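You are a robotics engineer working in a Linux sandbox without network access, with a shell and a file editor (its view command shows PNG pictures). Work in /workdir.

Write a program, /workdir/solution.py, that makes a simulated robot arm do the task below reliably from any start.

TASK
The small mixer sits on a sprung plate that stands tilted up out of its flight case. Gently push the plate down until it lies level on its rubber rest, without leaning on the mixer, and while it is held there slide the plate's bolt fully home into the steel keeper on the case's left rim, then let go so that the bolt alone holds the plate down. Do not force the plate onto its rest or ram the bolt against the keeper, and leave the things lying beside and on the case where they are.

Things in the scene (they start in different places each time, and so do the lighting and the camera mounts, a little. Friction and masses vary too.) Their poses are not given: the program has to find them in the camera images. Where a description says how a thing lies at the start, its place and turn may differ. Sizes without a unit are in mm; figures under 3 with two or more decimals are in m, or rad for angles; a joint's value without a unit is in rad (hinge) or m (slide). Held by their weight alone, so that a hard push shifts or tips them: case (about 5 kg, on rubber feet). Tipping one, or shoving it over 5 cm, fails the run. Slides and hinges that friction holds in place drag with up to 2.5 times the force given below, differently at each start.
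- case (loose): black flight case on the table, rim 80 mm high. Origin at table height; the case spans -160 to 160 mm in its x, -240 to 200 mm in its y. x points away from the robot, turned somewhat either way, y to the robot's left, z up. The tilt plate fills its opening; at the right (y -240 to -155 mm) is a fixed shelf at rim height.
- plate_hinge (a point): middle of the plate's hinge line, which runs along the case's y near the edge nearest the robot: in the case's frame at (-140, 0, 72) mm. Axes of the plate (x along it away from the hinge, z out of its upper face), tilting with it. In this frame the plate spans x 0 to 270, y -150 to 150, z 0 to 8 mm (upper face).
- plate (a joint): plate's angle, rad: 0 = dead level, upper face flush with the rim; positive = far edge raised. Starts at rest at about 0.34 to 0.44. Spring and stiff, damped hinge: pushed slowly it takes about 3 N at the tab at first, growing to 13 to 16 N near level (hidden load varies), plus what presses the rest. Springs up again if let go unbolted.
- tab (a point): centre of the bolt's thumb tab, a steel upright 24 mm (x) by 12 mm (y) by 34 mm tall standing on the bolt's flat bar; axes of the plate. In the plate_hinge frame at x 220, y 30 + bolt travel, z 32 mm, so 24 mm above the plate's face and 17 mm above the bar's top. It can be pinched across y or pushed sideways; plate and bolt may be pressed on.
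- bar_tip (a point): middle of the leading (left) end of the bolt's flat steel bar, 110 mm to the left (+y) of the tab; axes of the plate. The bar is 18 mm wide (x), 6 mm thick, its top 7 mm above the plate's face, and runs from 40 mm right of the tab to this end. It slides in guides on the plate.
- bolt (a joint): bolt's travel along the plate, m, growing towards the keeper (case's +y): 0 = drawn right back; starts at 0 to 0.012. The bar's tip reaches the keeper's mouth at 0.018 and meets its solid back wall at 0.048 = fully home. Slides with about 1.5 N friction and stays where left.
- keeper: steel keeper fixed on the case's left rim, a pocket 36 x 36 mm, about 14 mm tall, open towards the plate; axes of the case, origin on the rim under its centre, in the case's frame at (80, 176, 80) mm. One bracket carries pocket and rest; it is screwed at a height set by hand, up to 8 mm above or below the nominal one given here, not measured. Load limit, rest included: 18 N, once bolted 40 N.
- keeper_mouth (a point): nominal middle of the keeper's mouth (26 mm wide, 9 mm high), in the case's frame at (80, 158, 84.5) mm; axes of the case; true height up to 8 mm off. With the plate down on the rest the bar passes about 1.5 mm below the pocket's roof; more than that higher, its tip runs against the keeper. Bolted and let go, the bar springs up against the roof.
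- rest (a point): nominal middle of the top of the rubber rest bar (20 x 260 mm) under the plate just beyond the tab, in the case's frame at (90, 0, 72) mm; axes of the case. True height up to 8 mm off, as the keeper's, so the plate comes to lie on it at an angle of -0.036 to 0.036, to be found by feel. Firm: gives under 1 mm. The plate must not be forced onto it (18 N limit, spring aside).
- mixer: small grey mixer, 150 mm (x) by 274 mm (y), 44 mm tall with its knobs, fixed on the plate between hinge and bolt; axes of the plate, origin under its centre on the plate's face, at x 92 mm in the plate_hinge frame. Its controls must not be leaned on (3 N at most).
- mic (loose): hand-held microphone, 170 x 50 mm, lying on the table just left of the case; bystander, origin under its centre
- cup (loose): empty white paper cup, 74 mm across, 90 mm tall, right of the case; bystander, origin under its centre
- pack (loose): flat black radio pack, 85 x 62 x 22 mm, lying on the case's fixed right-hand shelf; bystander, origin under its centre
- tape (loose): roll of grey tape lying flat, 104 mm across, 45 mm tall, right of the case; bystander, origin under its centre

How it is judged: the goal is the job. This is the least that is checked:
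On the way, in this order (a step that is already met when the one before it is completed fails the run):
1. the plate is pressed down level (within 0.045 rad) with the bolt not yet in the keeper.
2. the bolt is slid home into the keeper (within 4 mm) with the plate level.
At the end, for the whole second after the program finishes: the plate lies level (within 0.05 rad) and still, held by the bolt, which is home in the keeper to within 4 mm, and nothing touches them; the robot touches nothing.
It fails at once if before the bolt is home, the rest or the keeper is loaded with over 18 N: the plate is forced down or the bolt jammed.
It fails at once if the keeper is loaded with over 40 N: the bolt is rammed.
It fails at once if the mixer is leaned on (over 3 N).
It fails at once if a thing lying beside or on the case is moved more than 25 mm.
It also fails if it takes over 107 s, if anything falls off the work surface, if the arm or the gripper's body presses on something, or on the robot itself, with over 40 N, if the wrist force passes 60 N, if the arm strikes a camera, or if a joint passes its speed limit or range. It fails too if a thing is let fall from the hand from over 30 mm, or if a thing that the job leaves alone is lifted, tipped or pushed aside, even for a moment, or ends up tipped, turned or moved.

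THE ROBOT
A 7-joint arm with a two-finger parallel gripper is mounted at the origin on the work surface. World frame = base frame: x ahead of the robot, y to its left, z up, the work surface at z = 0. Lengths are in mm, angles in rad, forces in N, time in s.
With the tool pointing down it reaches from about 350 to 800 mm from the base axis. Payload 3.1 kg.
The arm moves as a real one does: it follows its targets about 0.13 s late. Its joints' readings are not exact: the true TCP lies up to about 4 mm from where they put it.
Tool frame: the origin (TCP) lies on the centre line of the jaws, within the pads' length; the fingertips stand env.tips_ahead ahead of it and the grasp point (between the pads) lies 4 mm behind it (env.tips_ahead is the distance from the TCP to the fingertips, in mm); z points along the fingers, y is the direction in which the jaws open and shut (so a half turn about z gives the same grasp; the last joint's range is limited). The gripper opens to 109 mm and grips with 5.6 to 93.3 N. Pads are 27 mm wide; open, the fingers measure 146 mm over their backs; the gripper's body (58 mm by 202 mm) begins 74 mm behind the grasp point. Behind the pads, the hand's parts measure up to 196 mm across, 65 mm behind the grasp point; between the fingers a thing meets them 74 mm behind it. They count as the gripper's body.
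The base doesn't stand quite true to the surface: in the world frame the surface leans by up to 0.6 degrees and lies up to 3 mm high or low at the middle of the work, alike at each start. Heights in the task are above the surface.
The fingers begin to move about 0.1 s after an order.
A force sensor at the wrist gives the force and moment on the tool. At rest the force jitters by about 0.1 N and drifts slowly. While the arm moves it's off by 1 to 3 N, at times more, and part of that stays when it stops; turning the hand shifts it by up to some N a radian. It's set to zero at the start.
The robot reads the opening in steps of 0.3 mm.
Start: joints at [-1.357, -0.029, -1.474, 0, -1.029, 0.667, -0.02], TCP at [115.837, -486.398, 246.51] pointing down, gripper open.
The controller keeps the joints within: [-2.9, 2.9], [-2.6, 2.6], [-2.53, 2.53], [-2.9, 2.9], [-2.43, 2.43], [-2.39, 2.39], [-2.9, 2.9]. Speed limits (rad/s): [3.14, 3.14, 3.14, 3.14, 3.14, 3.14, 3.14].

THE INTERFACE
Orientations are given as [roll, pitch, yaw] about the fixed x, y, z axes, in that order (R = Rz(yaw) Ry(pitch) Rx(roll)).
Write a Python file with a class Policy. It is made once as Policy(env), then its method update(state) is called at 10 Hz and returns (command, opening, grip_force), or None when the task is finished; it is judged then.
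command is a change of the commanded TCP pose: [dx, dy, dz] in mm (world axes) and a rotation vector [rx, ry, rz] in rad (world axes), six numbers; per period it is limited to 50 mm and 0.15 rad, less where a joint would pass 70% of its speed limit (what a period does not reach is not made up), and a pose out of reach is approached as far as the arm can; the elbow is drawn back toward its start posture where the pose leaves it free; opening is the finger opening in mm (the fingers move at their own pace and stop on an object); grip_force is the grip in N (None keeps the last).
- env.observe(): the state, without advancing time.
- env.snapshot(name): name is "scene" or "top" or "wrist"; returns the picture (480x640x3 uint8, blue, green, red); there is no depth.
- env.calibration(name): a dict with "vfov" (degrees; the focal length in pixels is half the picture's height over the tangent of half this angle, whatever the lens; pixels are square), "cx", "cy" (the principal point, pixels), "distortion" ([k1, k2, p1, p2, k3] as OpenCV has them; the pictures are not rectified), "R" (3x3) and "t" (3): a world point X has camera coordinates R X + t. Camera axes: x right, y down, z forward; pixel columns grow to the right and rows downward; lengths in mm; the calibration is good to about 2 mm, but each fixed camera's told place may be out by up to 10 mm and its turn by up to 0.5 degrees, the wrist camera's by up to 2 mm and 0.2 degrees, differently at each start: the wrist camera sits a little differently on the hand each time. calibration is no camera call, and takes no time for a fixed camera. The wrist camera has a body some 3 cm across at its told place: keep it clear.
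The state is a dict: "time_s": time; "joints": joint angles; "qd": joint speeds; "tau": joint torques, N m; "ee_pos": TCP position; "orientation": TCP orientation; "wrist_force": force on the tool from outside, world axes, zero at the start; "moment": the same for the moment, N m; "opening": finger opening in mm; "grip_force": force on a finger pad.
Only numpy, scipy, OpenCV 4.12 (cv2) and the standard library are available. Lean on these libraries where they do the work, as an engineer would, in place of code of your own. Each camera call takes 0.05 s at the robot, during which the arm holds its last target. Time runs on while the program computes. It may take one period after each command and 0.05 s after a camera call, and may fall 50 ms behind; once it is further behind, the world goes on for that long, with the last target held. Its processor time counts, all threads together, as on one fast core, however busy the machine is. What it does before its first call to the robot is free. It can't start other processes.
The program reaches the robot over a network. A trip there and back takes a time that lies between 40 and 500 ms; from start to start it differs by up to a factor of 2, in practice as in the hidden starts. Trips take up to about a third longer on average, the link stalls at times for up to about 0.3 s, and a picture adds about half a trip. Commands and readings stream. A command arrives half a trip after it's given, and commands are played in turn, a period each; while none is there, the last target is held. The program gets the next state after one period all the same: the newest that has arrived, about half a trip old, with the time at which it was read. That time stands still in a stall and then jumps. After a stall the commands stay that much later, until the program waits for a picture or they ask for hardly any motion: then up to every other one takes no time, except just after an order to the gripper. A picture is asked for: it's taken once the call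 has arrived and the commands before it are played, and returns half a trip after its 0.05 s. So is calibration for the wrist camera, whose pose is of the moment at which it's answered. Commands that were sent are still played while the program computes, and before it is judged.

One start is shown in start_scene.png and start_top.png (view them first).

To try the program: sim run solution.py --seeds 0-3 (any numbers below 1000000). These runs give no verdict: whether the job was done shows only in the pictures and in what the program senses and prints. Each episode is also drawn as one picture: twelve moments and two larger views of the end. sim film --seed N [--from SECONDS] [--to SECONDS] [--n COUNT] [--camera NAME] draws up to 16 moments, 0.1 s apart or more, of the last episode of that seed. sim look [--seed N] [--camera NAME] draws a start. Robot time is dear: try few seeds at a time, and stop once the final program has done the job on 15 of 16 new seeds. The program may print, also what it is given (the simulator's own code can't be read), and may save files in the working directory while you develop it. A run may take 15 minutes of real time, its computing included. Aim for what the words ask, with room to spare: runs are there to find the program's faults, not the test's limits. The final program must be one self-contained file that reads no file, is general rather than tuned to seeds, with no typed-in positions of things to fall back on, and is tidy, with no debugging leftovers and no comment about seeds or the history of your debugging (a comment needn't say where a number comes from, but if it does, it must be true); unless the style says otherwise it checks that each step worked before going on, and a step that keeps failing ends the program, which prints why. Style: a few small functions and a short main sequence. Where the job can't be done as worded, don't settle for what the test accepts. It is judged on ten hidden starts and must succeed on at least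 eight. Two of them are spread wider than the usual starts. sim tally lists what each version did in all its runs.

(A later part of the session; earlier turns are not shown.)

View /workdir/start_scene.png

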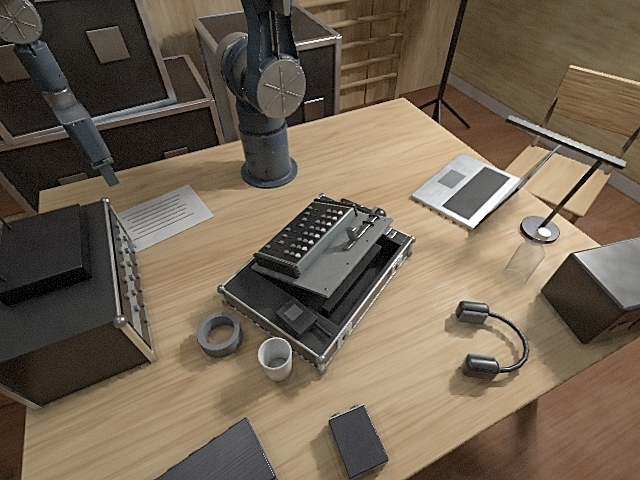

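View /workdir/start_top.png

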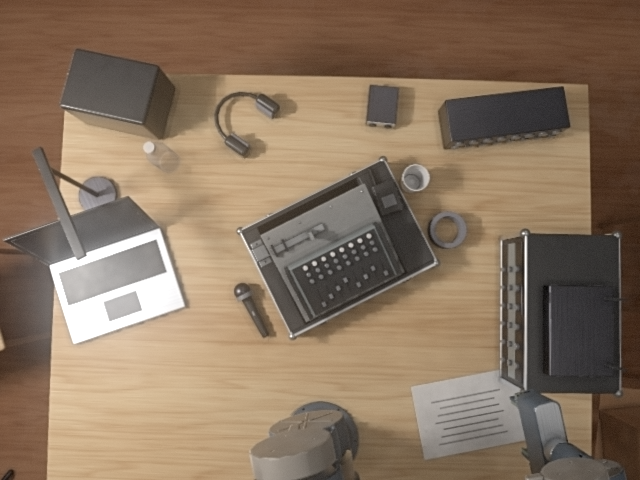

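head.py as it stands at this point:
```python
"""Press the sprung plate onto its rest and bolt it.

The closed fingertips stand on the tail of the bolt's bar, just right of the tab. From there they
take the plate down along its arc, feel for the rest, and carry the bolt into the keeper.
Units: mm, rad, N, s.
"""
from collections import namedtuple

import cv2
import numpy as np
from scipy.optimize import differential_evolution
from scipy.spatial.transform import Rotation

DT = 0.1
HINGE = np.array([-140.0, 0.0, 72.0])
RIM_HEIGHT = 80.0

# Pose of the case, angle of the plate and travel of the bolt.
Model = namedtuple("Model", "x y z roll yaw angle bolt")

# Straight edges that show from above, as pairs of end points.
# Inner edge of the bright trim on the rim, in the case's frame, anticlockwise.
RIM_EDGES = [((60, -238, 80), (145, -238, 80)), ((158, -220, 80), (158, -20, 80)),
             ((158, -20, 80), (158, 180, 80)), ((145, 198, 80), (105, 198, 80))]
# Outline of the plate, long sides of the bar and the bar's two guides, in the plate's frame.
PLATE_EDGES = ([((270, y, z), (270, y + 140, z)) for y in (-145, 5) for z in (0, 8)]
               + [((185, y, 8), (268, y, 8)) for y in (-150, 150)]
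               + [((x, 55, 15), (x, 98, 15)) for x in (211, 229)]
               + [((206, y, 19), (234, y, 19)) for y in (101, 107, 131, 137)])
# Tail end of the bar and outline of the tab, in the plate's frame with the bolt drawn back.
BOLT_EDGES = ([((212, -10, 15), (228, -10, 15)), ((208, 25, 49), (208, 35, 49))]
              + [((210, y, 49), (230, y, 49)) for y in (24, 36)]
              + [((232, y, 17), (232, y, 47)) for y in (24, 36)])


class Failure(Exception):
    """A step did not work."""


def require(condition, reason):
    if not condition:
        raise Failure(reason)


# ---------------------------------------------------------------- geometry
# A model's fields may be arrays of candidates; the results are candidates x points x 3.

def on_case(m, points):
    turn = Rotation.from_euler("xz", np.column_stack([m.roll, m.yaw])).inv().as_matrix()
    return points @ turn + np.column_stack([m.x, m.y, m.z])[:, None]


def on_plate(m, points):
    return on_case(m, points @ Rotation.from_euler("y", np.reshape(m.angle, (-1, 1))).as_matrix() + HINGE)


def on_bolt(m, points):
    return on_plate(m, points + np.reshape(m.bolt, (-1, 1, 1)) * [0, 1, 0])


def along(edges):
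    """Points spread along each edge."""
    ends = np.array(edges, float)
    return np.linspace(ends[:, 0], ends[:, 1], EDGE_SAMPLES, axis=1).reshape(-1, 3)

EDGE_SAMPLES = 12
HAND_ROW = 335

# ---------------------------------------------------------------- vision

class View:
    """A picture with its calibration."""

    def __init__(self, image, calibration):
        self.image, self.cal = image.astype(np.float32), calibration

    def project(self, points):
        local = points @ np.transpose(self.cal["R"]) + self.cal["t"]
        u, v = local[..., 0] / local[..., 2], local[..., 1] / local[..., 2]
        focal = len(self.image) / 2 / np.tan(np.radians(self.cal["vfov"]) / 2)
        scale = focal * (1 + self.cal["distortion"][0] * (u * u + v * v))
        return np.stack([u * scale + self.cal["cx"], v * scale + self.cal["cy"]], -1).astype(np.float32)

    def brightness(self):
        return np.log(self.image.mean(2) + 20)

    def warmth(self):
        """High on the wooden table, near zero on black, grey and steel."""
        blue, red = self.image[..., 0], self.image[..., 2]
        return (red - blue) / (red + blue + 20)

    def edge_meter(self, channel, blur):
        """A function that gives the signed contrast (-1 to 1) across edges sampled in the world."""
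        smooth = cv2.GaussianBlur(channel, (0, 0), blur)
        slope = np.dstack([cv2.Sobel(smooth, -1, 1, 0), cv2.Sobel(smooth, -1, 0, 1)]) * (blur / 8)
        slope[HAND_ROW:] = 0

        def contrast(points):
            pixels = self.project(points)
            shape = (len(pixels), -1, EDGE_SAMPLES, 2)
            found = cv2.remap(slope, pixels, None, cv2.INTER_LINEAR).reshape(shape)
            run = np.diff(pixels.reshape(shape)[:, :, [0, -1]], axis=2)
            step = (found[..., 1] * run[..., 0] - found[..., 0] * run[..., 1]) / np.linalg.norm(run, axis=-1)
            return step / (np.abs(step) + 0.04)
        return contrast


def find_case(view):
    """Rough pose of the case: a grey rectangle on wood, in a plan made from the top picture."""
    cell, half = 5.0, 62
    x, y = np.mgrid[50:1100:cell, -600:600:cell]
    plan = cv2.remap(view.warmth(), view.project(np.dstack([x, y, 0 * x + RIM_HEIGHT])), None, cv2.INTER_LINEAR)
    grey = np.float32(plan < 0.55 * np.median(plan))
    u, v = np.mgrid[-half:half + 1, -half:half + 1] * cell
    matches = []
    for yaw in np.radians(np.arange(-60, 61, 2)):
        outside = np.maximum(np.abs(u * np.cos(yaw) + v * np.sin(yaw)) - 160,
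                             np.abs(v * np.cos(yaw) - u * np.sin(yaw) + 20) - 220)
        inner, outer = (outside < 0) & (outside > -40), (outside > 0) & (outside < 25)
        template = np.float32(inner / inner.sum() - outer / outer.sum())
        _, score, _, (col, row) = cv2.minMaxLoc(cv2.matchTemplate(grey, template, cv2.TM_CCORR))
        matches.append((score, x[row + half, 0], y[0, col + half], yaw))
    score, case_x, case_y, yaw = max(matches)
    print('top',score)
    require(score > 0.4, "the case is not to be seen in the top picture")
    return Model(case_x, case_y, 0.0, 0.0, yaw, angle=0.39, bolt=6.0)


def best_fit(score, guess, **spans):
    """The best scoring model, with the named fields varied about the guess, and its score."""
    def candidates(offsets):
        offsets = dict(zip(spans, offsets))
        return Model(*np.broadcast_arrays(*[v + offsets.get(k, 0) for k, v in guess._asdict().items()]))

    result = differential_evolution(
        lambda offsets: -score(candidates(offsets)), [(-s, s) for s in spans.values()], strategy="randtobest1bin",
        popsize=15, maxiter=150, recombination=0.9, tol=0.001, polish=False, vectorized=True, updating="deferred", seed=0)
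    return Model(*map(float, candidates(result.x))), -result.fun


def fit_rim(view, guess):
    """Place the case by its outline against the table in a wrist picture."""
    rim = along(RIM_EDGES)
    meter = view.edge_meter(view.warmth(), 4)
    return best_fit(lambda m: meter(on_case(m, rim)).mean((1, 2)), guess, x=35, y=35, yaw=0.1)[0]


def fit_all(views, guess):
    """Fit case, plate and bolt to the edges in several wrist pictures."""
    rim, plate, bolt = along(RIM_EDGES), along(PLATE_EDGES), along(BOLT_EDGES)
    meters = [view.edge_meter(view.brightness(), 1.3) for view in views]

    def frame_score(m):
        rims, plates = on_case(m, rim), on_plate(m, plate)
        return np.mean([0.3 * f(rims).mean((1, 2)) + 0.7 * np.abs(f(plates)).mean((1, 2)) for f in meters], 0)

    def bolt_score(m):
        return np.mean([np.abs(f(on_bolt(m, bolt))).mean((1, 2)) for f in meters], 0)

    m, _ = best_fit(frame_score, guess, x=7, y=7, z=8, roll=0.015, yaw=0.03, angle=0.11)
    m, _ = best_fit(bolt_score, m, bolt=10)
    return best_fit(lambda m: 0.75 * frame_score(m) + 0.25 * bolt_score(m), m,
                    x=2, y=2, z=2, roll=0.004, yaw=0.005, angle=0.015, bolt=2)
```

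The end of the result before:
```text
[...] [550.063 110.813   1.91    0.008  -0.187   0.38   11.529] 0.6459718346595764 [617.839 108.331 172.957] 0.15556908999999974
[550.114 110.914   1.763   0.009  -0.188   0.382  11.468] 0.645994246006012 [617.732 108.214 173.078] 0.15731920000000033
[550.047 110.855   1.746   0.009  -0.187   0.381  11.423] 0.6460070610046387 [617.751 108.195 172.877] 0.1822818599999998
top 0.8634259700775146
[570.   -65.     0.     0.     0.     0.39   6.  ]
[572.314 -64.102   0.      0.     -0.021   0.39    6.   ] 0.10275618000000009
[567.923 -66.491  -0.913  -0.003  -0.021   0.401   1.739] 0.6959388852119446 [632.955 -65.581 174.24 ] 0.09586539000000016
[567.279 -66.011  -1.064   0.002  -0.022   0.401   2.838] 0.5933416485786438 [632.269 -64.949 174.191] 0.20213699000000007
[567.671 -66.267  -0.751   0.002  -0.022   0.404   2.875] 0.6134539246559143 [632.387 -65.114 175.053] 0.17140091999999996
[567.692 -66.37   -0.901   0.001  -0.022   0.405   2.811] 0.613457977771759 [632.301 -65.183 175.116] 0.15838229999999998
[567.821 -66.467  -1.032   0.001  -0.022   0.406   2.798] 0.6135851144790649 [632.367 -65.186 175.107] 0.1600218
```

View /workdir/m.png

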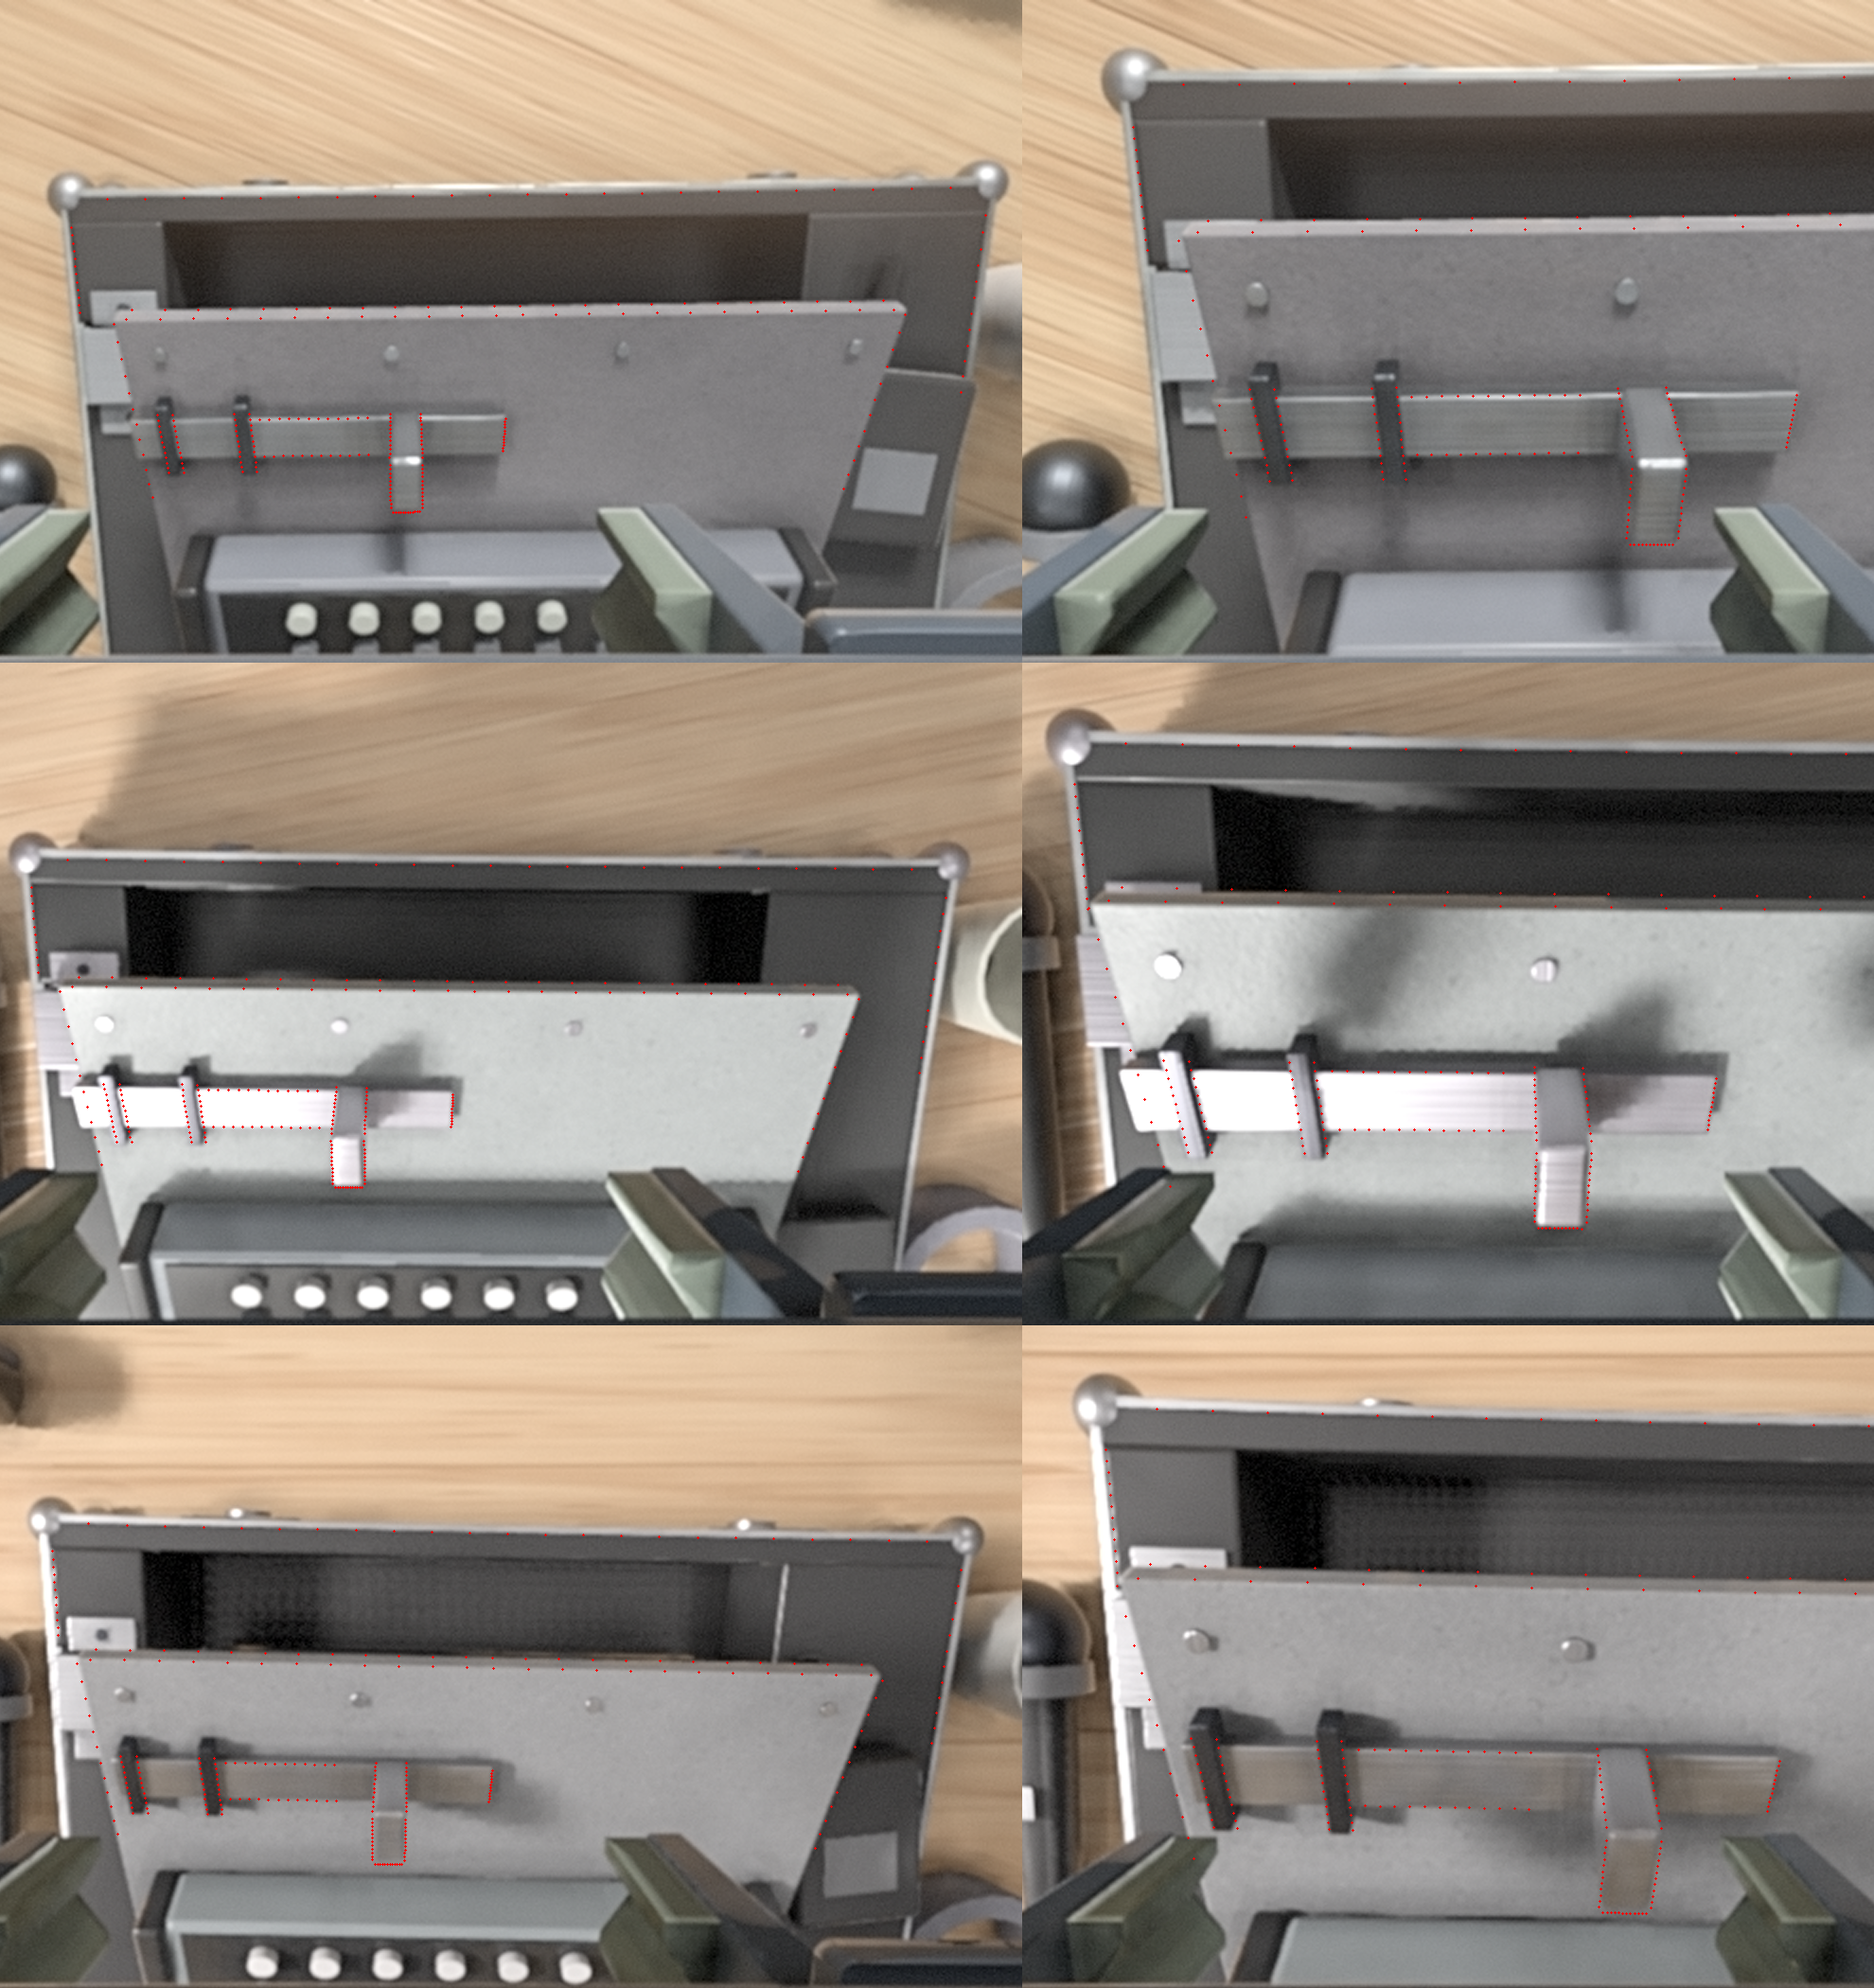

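```bash
cd /workdir; python3 - <<'E'
s=open('head.py').read()
s=s.replace("(101, 107, 131, 137)","(102, 108, 132, 138)")
s=s.replace("# Outline of the plate,","""# Outline of the case against the table, likewise.
CASE_EDGES = [((60, -243, 80), (145, -243, 80)), ((163, -220, 80), (163, -20, 80)),
              ((163, -20, 80), (163, 180, 80)), ((145, 203, 80), (60, 203, 80))]
# Outline of the plate,""")
s=s.replace("""    rim = along(RIM_EDGES)
    meter""","""    rim = along(CASE_EDGES)
    meter""")
open('head.py','w').write(s)
E
cat head.py > p2.py; cat >> p2.py <<'E'
import pickle
class Policy:
    def __init__(s, env):
        np.set_printoptions(precision=3,suppress=True,linewidth=200)
        s.env=env; s.st=env.observe(); s.p=s.st['ee_pos'].copy(); s.R=Rotation.from_euler('xyz',s.st['orientation']); s.g=s.main(); s.D=[]; s.o=109; s.L=[]; s.ph=0
    def update(s,st):
        s.st=st; s.L.append(np.r_[s.ph,st['time_s'],s.p,st['ee_pos'],st['wrist_force'],st['moment']]); return next(s.g,None)
    def snap(s,n):
        a=(s.env.snapshot(n),s.env.calibration(n)); s.D.append(a+(s.env.observe(),)); return View(*a)
    def move(s,p,R,T):
        n=int(T*10); dp=p-s.p; dr=(R*s.R.inv()).as_rotvec()
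        for w in np.diff((1-np.cos(np.linspace(0,np.pi,n+1)))/2):
            s.p=s.p+dp*w; yield np.r_[dp,dr]*w,s.o,40
        s.R=R
    def to(s,p):
        d=p-s.p; s.p=p; return np.r_[d,0,0,0],s.o,40
    def wait(s,n):
        for i in range(n): yield s.to(s.p)
    def main(s):
        m=find_case(s.snap('top'))
        R=lambda:Rotation.from_euler('xyz',[np.pi,0,np.pi+m.yaw])
        C=lambda *p:on_case(m,np.array([p]))[0,0]
        yield from s.move(s.p+[0,0,110],s.R,1)
        yield from s.move(C(60,40,330),R(),3); yield from s.wait(5)
        v=[s.snap('wrist')]; st=s.env.observe(); s.p=st['ee_pos'].copy(); s.R=Rotation.from_euler('xyz',st['orientation'])
        m=fit_rim(v[0],m)
        yield from s.move(C(30,60,230),R(),1.2); yield from s.wait(5)
        v.append(s.snap('wrist')); m,sc=fit_all(v,m); print(m,sc)
        T=lambda a,b=m.bolt:on_bolt(m._replace(angle=a,bolt=b),np.array([[229,2,15]]))[0,0]+C(-9,0,8)-C(0,0,0)
        s.o=0
        yield from s.move(T(m.angle)+[0,0,45],R(),1.5); yield from s.wait(5)
        yield from s.move(T(m.angle)+[0,0,6],R(),1.5); yield from s.wait(5); s.snap('wrist')
        s.ph=1; yield from s.wait(5)
        for h in np.arange(6,0,-.3): yield s.to(T(m.angle)+[0,0,h])
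        for a in np.arange(m.angle,.065,-.8/229):
            yield s.to(T(a))
            if np.linalg.norm(s.st['wrist_force'])>35: break
        s.ph=2; yield from s.wait(15); s.snap('wrist')
        s.ph=3; F=[]
        while a>-.06:
            a-=.07/229; yield s.to(T(a)); F.append(s.st['wrist_force'][2])
            if len(F)>25 and F[-1]>np.median(F[-25:-10])+4 or F[-1]>30: break
        s.ph=4; yield from s.wait(15); s.snap('wrist')
        s.ph=5; ey=C(0,1,0)-C(0,0,0); f0=s.st['wrist_force']@ey; b=m.bolt
        while b<58:
            b+=.3 if 22<b<42 else .12; yield s.to(T(a,b))
            if f0-s.st['wrist_force']@ey>10: break
        s.ph=6; yield from s.wait(10); s.snap('wrist'); print(a,b)
        s.ph=7
        for h in np.arange(0,8,.3): yield s.to(T(a,b)+[0,0,h])
        yield from s.move(s.p+[0,0,90],R(),1.5); s.o=109;yield from s.wait(12); s.snap('wrist')
        pickle.dump((s.D,np.array(s.L),tuple(m)),open('d/p2_%d_%d.pkl'%(m.x,m.y),'wb'))
E
sim run p2.py --seeds 1
cat > lg.py <<'E'
import pickle,sys,numpy as np,cv2
from scipy.spatial.transform import Rotation
np.set_printoptions(precision=2,suppress=True,linewidth=200,threshold=100000)
D,L,m=pickle.load(open(sys.argv[1],'rb')); R=Rotation.from_euler('z',-m[4])
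A=np.c_[L[:,:2],R.apply(L[:,2:5]-m[:3]),R.apply(L[:,5:8]-m[:3]),R.apply(L[:,8:11])]
A=A[A[:,0]>0]
k=np.arange(len(A)); keep=k%6==0
for ph in (4,6):
    i=np.argmax(A[:,0]==ph); keep[i-16:i+10]=True
print(A[keep])
I=[d[0] for d in D[1:]]; I+= [I[0]*0]*9
cv2.imwrite('m.png',np.vstack([np.hstack(I[k:k+3])[:360] for k in (1,4)]))
E
python3 lg.py d/p2_*.pkl
```

View /workdir/m.png

```text
seed 1: ran (91.66 s, 0.28 s of it while the program computed)
  peaks (forces smoothed over 0.04 s; joint_speed as a share of its limit): {'wrist_N': 26.63, 'joint_speed': 0.29}
  printed:
    top 0.8718831539154053
    Model(x=530.2395213126697, y=-4.942842410226885, z=-0.05370983665832951, roll=0.009653960025631372, yaw=0.3938614200848133, angle=0.3677465386612392, bolt=10.618412241910157) 0.5887908935546875
    -0.020725077059284815 54.118412241909844
seed 1 drawn, picture: /workdir/pics/film_5_1.png
1 run
[[  1.    12.53  59.3   10.92 182.44  59.45  10.85 182.41   0.7    1.41   0.24]
 [  1.    13.13  59.3   10.92 182.14  59.4   10.86 182.34   0.79   1.47   0.54]
 [  1.    13.73  59.3   10.92 180.34  59.18  10.95 181.25   0.88   1.65   0.19]
 [  1.    14.32  59.3   10.92 178.54  59.13  10.97 179.5    0.85   1.8    0.3 ]
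 [  1.    14.94  59.3   10.92 176.74  59.29  10.91 177.68   0.6    1.74   0.05]
 [  1.    15.53  60.95  10.95 172.79  59.53  10.85 175.79  -0.73   2.51   4.42]
 [  1.    16.11  62.84  10.99 168.37  61.67  10.87 171.02  -1.58   1.72   4.7 ]
 [  1.    16.72  64.65  11.04 163.91  63.54  10.9  166.59  -1.09   2.19   5.47]
 [  1.    17.32  66.36  11.08 159.41  65.32  10.91 162.13  -1.41   1.74   5.45]
 [  1.    17.93  67.97  11.12 154.88  66.96  10.92 157.76  -1.02   2.26   6.41]
 [  1.    18.53  69.49  11.17 150.32  68.54  10.93 153.28  -1.81   1.77   7.54]
 [  1.    19.12  70.91  11.21 145.72  70.    10.94 148.84  -2.25   1.19   7.06]
 [  1.    19.73  72.24  11.26 141.1   71.41  10.95 144.26  -2.1    1.4    8.1 ]
 [  1.    20.32  73.47  11.3  136.45  72.68  10.96 139.83  -2.14   1.48   8.38]
 [  1.    20.93  74.6   11.35 131.77  73.91  10.97 135.13  -2.27   1.04   9.06]
 [  1.    21.52  75.63  11.39 127.08  74.99  10.97 130.66  -2.54   1.58   9.67]
 [  1.    22.13  76.57  11.44 122.36  76.04  10.98 125.92  -2.11   1.43  10.12]
 [  1.    22.73  77.41  11.48 117.62  76.95  10.99 121.29  -2.8    0.92  10.93]
 [  1.    23.33  78.14  11.53 112.87  77.78  11.   116.65  -3.     1.53  11.91]
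 [  2.    23.93  78.47  11.55 110.49  78.5   11.01 111.99  -2.83   0.98  12.01]
 [  2.    24.54  78.47  11.55 110.49  78.59  11.01 111.4   -2.73   1.01  11.7 ]
 [  2.    25.13  78.47  11.55 110.49  78.59  11.02 111.39  -3.02   1.43  11.8 ]
 [  3.    26.34  78.53  11.56 110.07  78.62  11.01 111.19  -2.64   1.3   11.99]
 [  3.    26.93  78.58  11.56 109.65  78.66  11.01 110.87  -2.89   1.23  12.04]
 [  3.    27.54  78.64  11.56 109.23  78.71  11.01 110.47  -2.31   1.19  11.94]
 [  3.    28.14  78.69  11.57 108.82  78.77  11.01 110.06  -2.56   1.2   12.12]
 [  3.    28.75  78.74  11.57 108.4   78.82  11.01 109.64  -2.52   1.36  12.18]
 [  3.    29.35  78.79  11.58 107.98  78.88  11.02 109.24  -2.88   0.94  11.9 ]
 [  3.    29.94  78.84  11.58 107.56  78.93  11.02 108.85  -2.67   1.06  12.23]
 [  3.    30.55  78.89  11.58 107.14  78.99  11.02 108.43  -2.69   1.18  12.4 ]
 [  3.    31.14  78.94  11.59 106.73  79.04  11.02 108.02  -2.93   1.12  12.08]
 [  3.    31.74  78.99  11.59 106.31  79.09  11.02 107.61  -2.99   0.91  12.49]
 [  3.    32.34  79.04  11.6  105.89  79.14  11.02 107.21  -2.88   1.17  12.49]
 [  3.    32.94  79.09  11.6  105.47  79.2   11.02 106.8   -2.71   1.29  12.82]
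 [  3.    33.55  79.13  11.6  105.05  79.24  11.03 106.38  -2.9    1.37  12.68]
 [  3.    34.13  79.18  11.61 104.64  79.29  11.02 105.98  -3.12   0.99  12.74]
 [  3.    34.75  79.22  11.61 104.22  79.34  11.02 105.57  -3.07   1.24  12.83]
 [  3.    35.33  79.27  11.62 103.8   79.39  11.02 105.18  -3.16   1.11  12.95]
 [  3.    35.93  79.31  11.62 103.38  79.43  11.02 104.78  -2.97   1.19  13.06]
 [  3.    36.52  79.35  11.62 102.96  79.48  11.02 104.37  -3.     1.28  13.11]
 [  3.    37.13  79.39  11.63 102.54  79.52  11.02 103.95  -3.06   1.29  13.06]
 [  3.    37.74  79.43  11.63 102.12  79.57  11.02 103.53  -3.02   1.08  13.03]
 [  3.    38.35  79.47  11.64 101.7   79.62  11.02 103.12  -2.89   1.05  13.26]
 [  3.    38.92  79.51  11.64 101.28  79.65  11.03 102.73  -2.98   1.23  13.13]
 [  3.    39.53  79.55  11.65 100.87  79.7   11.02 102.33  -3.     1.12  13.4 ]
 [  3.    40.13  79.59  11.65 100.45  79.74  11.03 101.9   -3.     1.31  13.48]
 [  3.    40.75  79.63  11.65 100.03  79.78  11.03 101.48  -3.14   1.3   13.48]
 [  3.    41.33  79.66  11.66  99.61  79.82  11.02 101.09  -3.     1.18  13.71]
 [  3.    41.94  79.7   11.66  99.19  79.86  11.03 100.67  -3.03   1.5   13.57]
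 [  3.    42.52  79.73  11.67  98.77  79.9   11.03 100.28  -2.99   1.15  13.7 ]
 [  3.    43.14  79.77  11.67  98.35  79.94  11.03  99.85  -3.16   1.3   13.72]
 [  3.    43.74  79.8   11.67  97.93  79.98  11.03  99.45  -3.31   1.32  13.67]
 [  3.    44.34  79.83  11.68  97.51  80.01  11.03  99.04  -2.93   1.06  13.82]
 [  3.    44.92  79.86  11.68  97.09  80.05  11.03  98.65  -3.25   1.13  13.48]
 [  3.    45.52  79.89  11.69  96.67  80.08  11.03  98.24  -3.19   1.05  13.71]
 [  3.    46.14  79.92  11.69  96.25  80.12  11.03  97.82  -3.27   1.15  13.82]
 [  3.    46.74  79.95  11.69  95.83  80.15  11.03  97.41  -3.3    0.94  14.09]
 [  3.    47.33  79.98  11.7   95.41  80.18  11.04  97.02  -3.26   0.97  14.44]
 [  3.    47.93  80.01  11.7   94.99  80.21  11.04  96.61  -3.18   0.81  14.3 ]
 [  3.    48.54  80.04  11.71  94.57  80.25  11.04  96.21  -3.23   1.07  14.73]
 [  3.    49.14  80.06  11.71  94.15  80.27  11.04  95.8   -3.17   0.92  14.77]
 [  3.    49.73  80.09  11.71  93.73  80.31  11.04  95.4   -3.19   0.81  14.73]
 [  3.    50.35  80.11  11.72  93.31  80.34  11.04  94.99  -3.24   0.76  14.91]
 [  3.    50.95  80.13  11.72  92.89  80.36  11.04  94.59  -3.23   0.75  15.  ]
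 [  3.    51.52  80.16  11.73  92.47  80.39  11.04  94.21  -3.29   0.91  15.31]
 [  3.    52.15  80.18  11.73  92.05  80.42  11.04  93.79  -3.15   0.96  15.05]
 [  3.    52.74  80.2   11.73  91.63  80.44  11.04  93.39  -3.31   1.11  15.33]
 [  3.    53.04  80.21  11.74  91.42  80.46  11.04  93.19  -3.27   1.1   15.35]
 [  3.    53.14  80.22  11.74  91.35  80.46  11.04  93.12  -3.28   1.12  15.34]
 [  3.    53.24  80.22  11.74  91.28  80.47  11.04  93.06  -3.29   1.05  15.32]
 [  3.    53.33  80.22  11.74  91.21  80.47  11.04  93.    -3.26   0.96  15.6 ]
 [  3.    53.44  80.23  11.74  91.14  80.47  11.04  92.93  -3.38   1.11  15.67]
 [  3.    53.55  80.23  11.74  91.07  80.47  11.04  92.92  -3.45   1.24  15.91]
 [  3.    53.63  80.23  11.74  91.    80.48  11.04  92.91  -3.33   1.16  16.23]
 [  3.    53.73  80.24  11.74  90.93  80.48  11.04  92.91  -3.54   1.15  16.62]
 [  3.    53.78  80.24  11.74  90.86  80.48  11.04  92.9   -3.46   1.21  16.69]
 [  3.    53.94  80.24  11.74  90.79  80.48  11.04  92.89  -3.74   1.09  17.12]
 [  3.    54.05  80.25  11.74  90.72  80.49  11.04  92.88  -3.94   1.3   17.63]
 [  3.    54.13  80.25  11.74  90.65  80.49  11.04  92.88  -3.82   1.38  17.92]
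 [  3.    54.24  80.25  11.74  90.58  80.49  11.04  92.87  -4.1    1.29  18.31]
 [  3.    54.34  80.26  11.75  90.51  80.49  11.04  92.86  -3.94   1.41  18.8 ]
 [  3.    54.44  80.26  11.75  90.44  80.5   11.04  92.85  -4.22   1.34  18.86]
 [  3.    54.54  80.26  11.75  90.37  80.5   11.04  92.85  -4.15   1.35  19.37]
 [  4.    54.62  80.26  11.75  90.37  80.5   11.04  92.84  -4.24   1.18  19.34]
 [  4.    54.73  80.26  11.75  90.37  80.5   11.04  92.83  -4.28   1.43  19.92]
 [  4.    54.84  80.26  11.75  90.37  80.5   11.04  92.83  -4.42   1.48  20.13]
 [  4.    54.92  80.26  11.75  90.37  80.5   11.04  92.82  -4.64   1.25  20.42]
 [  4.    55.04  80.26  11.75  90.37  80.5   11.04  92.82  -4.54   1.35  20.47]
 [  4.    55.14  80.26  11.75  90.37  80.5   11.04  92.82  -4.37   1.48  20.38]
 [  4.    55.25  80.26  11.75  90.37  80.5   11.04  92.82  -4.66   1.61  20.39]
 [  4.    55.35  80.26  11.75  90.37  80.5   11.04  92.82  -4.46   1.3   20.46]
 [  4.    55.45  80.26  11.75  90.37  80.5   11.04  92.82  -4.48   1.38  20.27]
 [  4.    55.54  80.26  11.75  90.37  80.5   11.04  92.82  -4.58   1.59  20.56]
 [  4.    55.75  80.26  11.75  90.37  80.5   11.04  92.82  -4.5    1.48  20.5 ]
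 [  5.    56.9   80.26  12.11  90.37  80.5   11.04  92.82  -4.45   1.5   20.39]
 [  5.    57.51  80.26  12.83  90.38  80.51  11.07  92.79  -5.01   0.02  22.29]
 [  5.    58.09  80.26  13.55  90.39  80.53  11.44  92.76  -5.65  -0.54  24.45]
 [  5.    58.69  80.26  14.27  90.39  80.53  12.12  92.73  -5.91  -0.58  25.64]
 [  5.    59.3   80.26  14.99  90.4   80.54  12.84  92.73  -6.13  -0.46  25.3 ]
 [  5.    59.9   80.26  15.71  90.41  80.54  13.47  92.73  -6.25  -0.54  25.33]
 [  5.    60.51  80.26  16.43  90.41  80.55  14.19  92.73  -6.73  -0.72  25.47]
 [  5.    61.09  80.26  17.15  90.42  80.55  14.88  92.73  -6.65  -0.49  25.64]
 [  5.    61.71  80.26  17.87  90.43  80.55  15.63  92.74  -6.4   -0.74  25.36]
 [  5.    62.31  80.26  18.59  90.43  80.55  16.35  92.74  -6.62  -0.65  25.63]
 [  5.    62.91  80.26  19.31  90.44  80.55  17.07  92.74  -6.43  -0.63  25.34]
 [  5.    63.48  80.26  20.03  90.45  80.55  17.76  92.74  -6.61  -0.68  25.07]
 [  5.    64.11  80.26  20.75  90.46  80.55  18.52  92.74  -6.17  -0.68  25.28]
 [  5.    64.69  80.26  21.47  90.46  80.55  19.23  92.74  -6.36  -0.66  25.55]
 [  5.    65.31  80.26  22.19  90.47  80.55  19.97  92.75  -6.33  -0.53  25.49]
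 [  5.    65.91  80.26  22.91  90.48  80.55  20.69  92.75  -6.56  -0.69  25.28]
 [  5.    66.51  80.26  24.35  90.49  80.55  21.46  92.75  -6.54  -0.84  25.54]
 [  5.    67.08  80.26  26.15  90.51  80.55  23.17  92.76  -6.61  -0.64  25.42]
 [  5.    67.69  80.26  27.95  90.53  80.55  25.03  92.76  -6.6   -0.7   25.04]
 [  5.    68.3   80.26  29.75  90.54  80.55  26.87  92.77  -6.2   -1.05  24.86]
 [  5.    68.89  80.26  31.55  90.56  80.55  28.65  92.78  -6.62  -0.64  25.12]
 [  5.    69.5   80.26  33.35  90.58  80.55  30.49  92.78  -6.58  -0.35  25.06]
 [  5.    70.11  80.26  35.15  90.59  80.55  32.32  92.78  -6.46  -0.96  24.92]
 [  5.    70.67  80.26  36.95  90.61  80.55  34.03  92.79  -6.3   -0.66  24.58]
 [  5.    71.3   80.26  38.75  90.63  80.54  35.92  92.79  -6.56  -0.88  24.74]
 [  5.    71.91  80.26  40.55  90.65  80.54  37.75  92.8   -6.12  -0.64  24.93]
 [  5.    72.51  80.26  42.35  90.66  80.54  39.56  92.8   -6.42  -0.5   24.63]
 [  5.    73.1   80.26  43.61  90.68  80.54  41.35  92.81  -6.26  -0.97  24.82]
 [  5.    73.69  80.26  44.33  90.68  80.54  42.22  92.82  -6.26  -0.64  24.58]
 [  5.    74.29  80.26  45.05  90.69  80.54  42.94  92.81  -6.27  -0.71  24.44]
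 [  5.    74.91  80.26  45.76  90.7   80.54  43.68  92.82  -6.16  -0.57  24.55]
 [  5.    75.48  80.26  46.48  90.7   80.54  44.38  92.82  -6.09  -0.77  24.41]
 [  5.    76.1   80.26  47.2   90.71  80.54  45.12  92.82  -6.28  -0.52  24.32]
 [  5.    76.69  80.26  47.92  90.72  80.54  45.84  92.82  -6.18  -0.78  24.08]
 [  5.    77.28  80.26  48.64  90.72  80.54  46.54  92.83  -6.47  -0.77  24.42]
 [  5.    77.87  80.26  49.36  90.73  80.54  47.25  92.83  -6.19  -0.79  24.14]
 [  5.    78.51  80.26  50.08  90.74  80.54  48.03  92.83  -6.14  -0.73  24.06]
 [  5.    79.11  80.26  50.8   90.75  80.54  48.75  92.83  -6.14  -0.68  23.99]
 [  5.    79.67  80.26  51.52  90.75  80.54  49.22  92.84  -6.19  -1.44  24.1 ]
 [  5.    80.29  80.26  52.24  90.76  80.57  49.29  92.86  -6.23  -2.74  23.52]
 [  5.    80.89  80.26  52.96  90.77  80.95  49.58  92.88  -5.84  -3.64  22.81]
 [  5.    81.31  80.26  53.44  90.77  80.96  49.61  92.89  -6.2   -4.95  22.86]
 [  5.    81.41  80.26  53.56  90.77  80.96  49.62  92.89  -6.15  -5.06  22.78]
 [  5.    81.48  80.26  53.68  90.77  80.96  49.63  92.89  -6.24  -5.3   22.62]
 [  5.    81.61  80.26  53.8   90.77  80.95  49.63  92.9   -6.14  -5.56  22.6 ]
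 [  5.    81.7   80.26  53.92  90.78  80.95  49.64  92.9   -6.14  -5.64  22.73]
 [  5.    81.81  80.26  54.04  90.78  80.95  49.65  92.9   -6.26  -6.17  22.55]
 [  5.    81.9   80.26  54.16  90.78  80.96  49.66  92.91  -6.36  -6.43  22.32]
 [  5.    82.01  80.26  54.28  90.78  80.96  49.66  92.91  -6.28  -6.74  22.36]
 [  5.    82.08  80.26  54.4   90.78  80.96  49.67  92.91  -6.38  -6.93  22.4 ]
 [  5.    82.2   80.26  54.52  90.78  80.96  49.68  92.91  -6.45  -7.24  22.45]
 [  5.    82.3   80.26  54.64  90.78  80.96  49.69  92.92  -6.28  -7.47  22.04]
 [  5.    82.38  80.26  54.76  90.78  80.96  49.69  92.92  -6.28  -7.75  22.06]
 [  5.    82.51  80.26  54.88  90.79  80.96  49.71  92.92  -6.45  -8.05  22.12]
 [  5.    82.59  80.26  55.    90.79  80.96  49.71  92.93  -6.67  -8.46  22.07]
 [  5.    82.62  80.26  55.12  90.79  80.96  49.71  92.93  -6.6   -8.6   22.28]
 [  5.    82.81  80.26  55.24  90.79  80.96  49.73  92.93  -6.61  -8.96  22.01]
 [  6.    82.9   80.26  55.24  90.79  80.96  49.74  92.93  -6.3   -9.28  21.98]
 [  6.    83.    80.26  55.24  90.79  80.96  49.75  92.94  -6.55  -9.73  21.84]
 [  6.    83.1   80.26  55.24  90.79  80.96  49.76  92.94  -6.78 -10.    21.77]
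 [  6.    83.2   80.26  55.24  90.79  80.96  49.76  92.94  -6.53  -9.95  21.9 ]
 [  6.    83.3   80.26  55.24  90.79  80.97  49.76  92.94  -6.64  -9.96  21.8 ]
 [  6.    83.4   80.26  55.24  90.79  80.96  49.76  92.94  -6.71  -9.88  21.76]
 [  6.    83.5   80.26  55.24  90.79  80.96  49.76  92.94  -6.54  -9.97  21.77]
 [  6.    83.61  80.26  55.24  90.79  80.96  49.76  92.94  -6.66  -9.84  21.65]
 [  6.    83.61  80.26  55.24  90.79  80.96  49.76  92.94  -6.66  -9.84  21.65]
 [  6.    83.81  80.26  55.24  90.79  80.96  49.76  92.94  -6.61  -9.55  21.82]
 [  7.    84.42  80.26  55.24  90.79  80.96  49.76  92.94  -6.53  -9.96  21.73]
 [  7.    85.06  80.26  55.24  92.59  80.95  49.77  93.01  -5.82 -10.13  18.28]
 [  7.    85.63  80.26  55.24  94.39  80.96  49.93  93.15  -3.36  -9.28  11.93]
 [  7.    86.24  80.26  55.24  96.19  81.34  51.12  93.93  -1.35  -5.9    8.04]
 [  7.    86.86  80.26  55.24  97.99  81.5   52.34  95.13   0.52  -2.42   3.44]
 [  7.    87.45  80.26  55.24 113.48  80.86  53.15  96.66   3.23  -5.17  -5.43]
 [  7.    88.05  80.26  55.24 166.09  80.06  56.4  136.67   0.5    2.81   0.86]
 [  7.    88.64  80.26  55.24 188.59  80.61  55.89 183.44   0.59   1.49   0.45]
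 [  7.    89.24  80.26  55.24 188.59  79.9   55.43 188.22   0.71   1.64  -0.05]]
```

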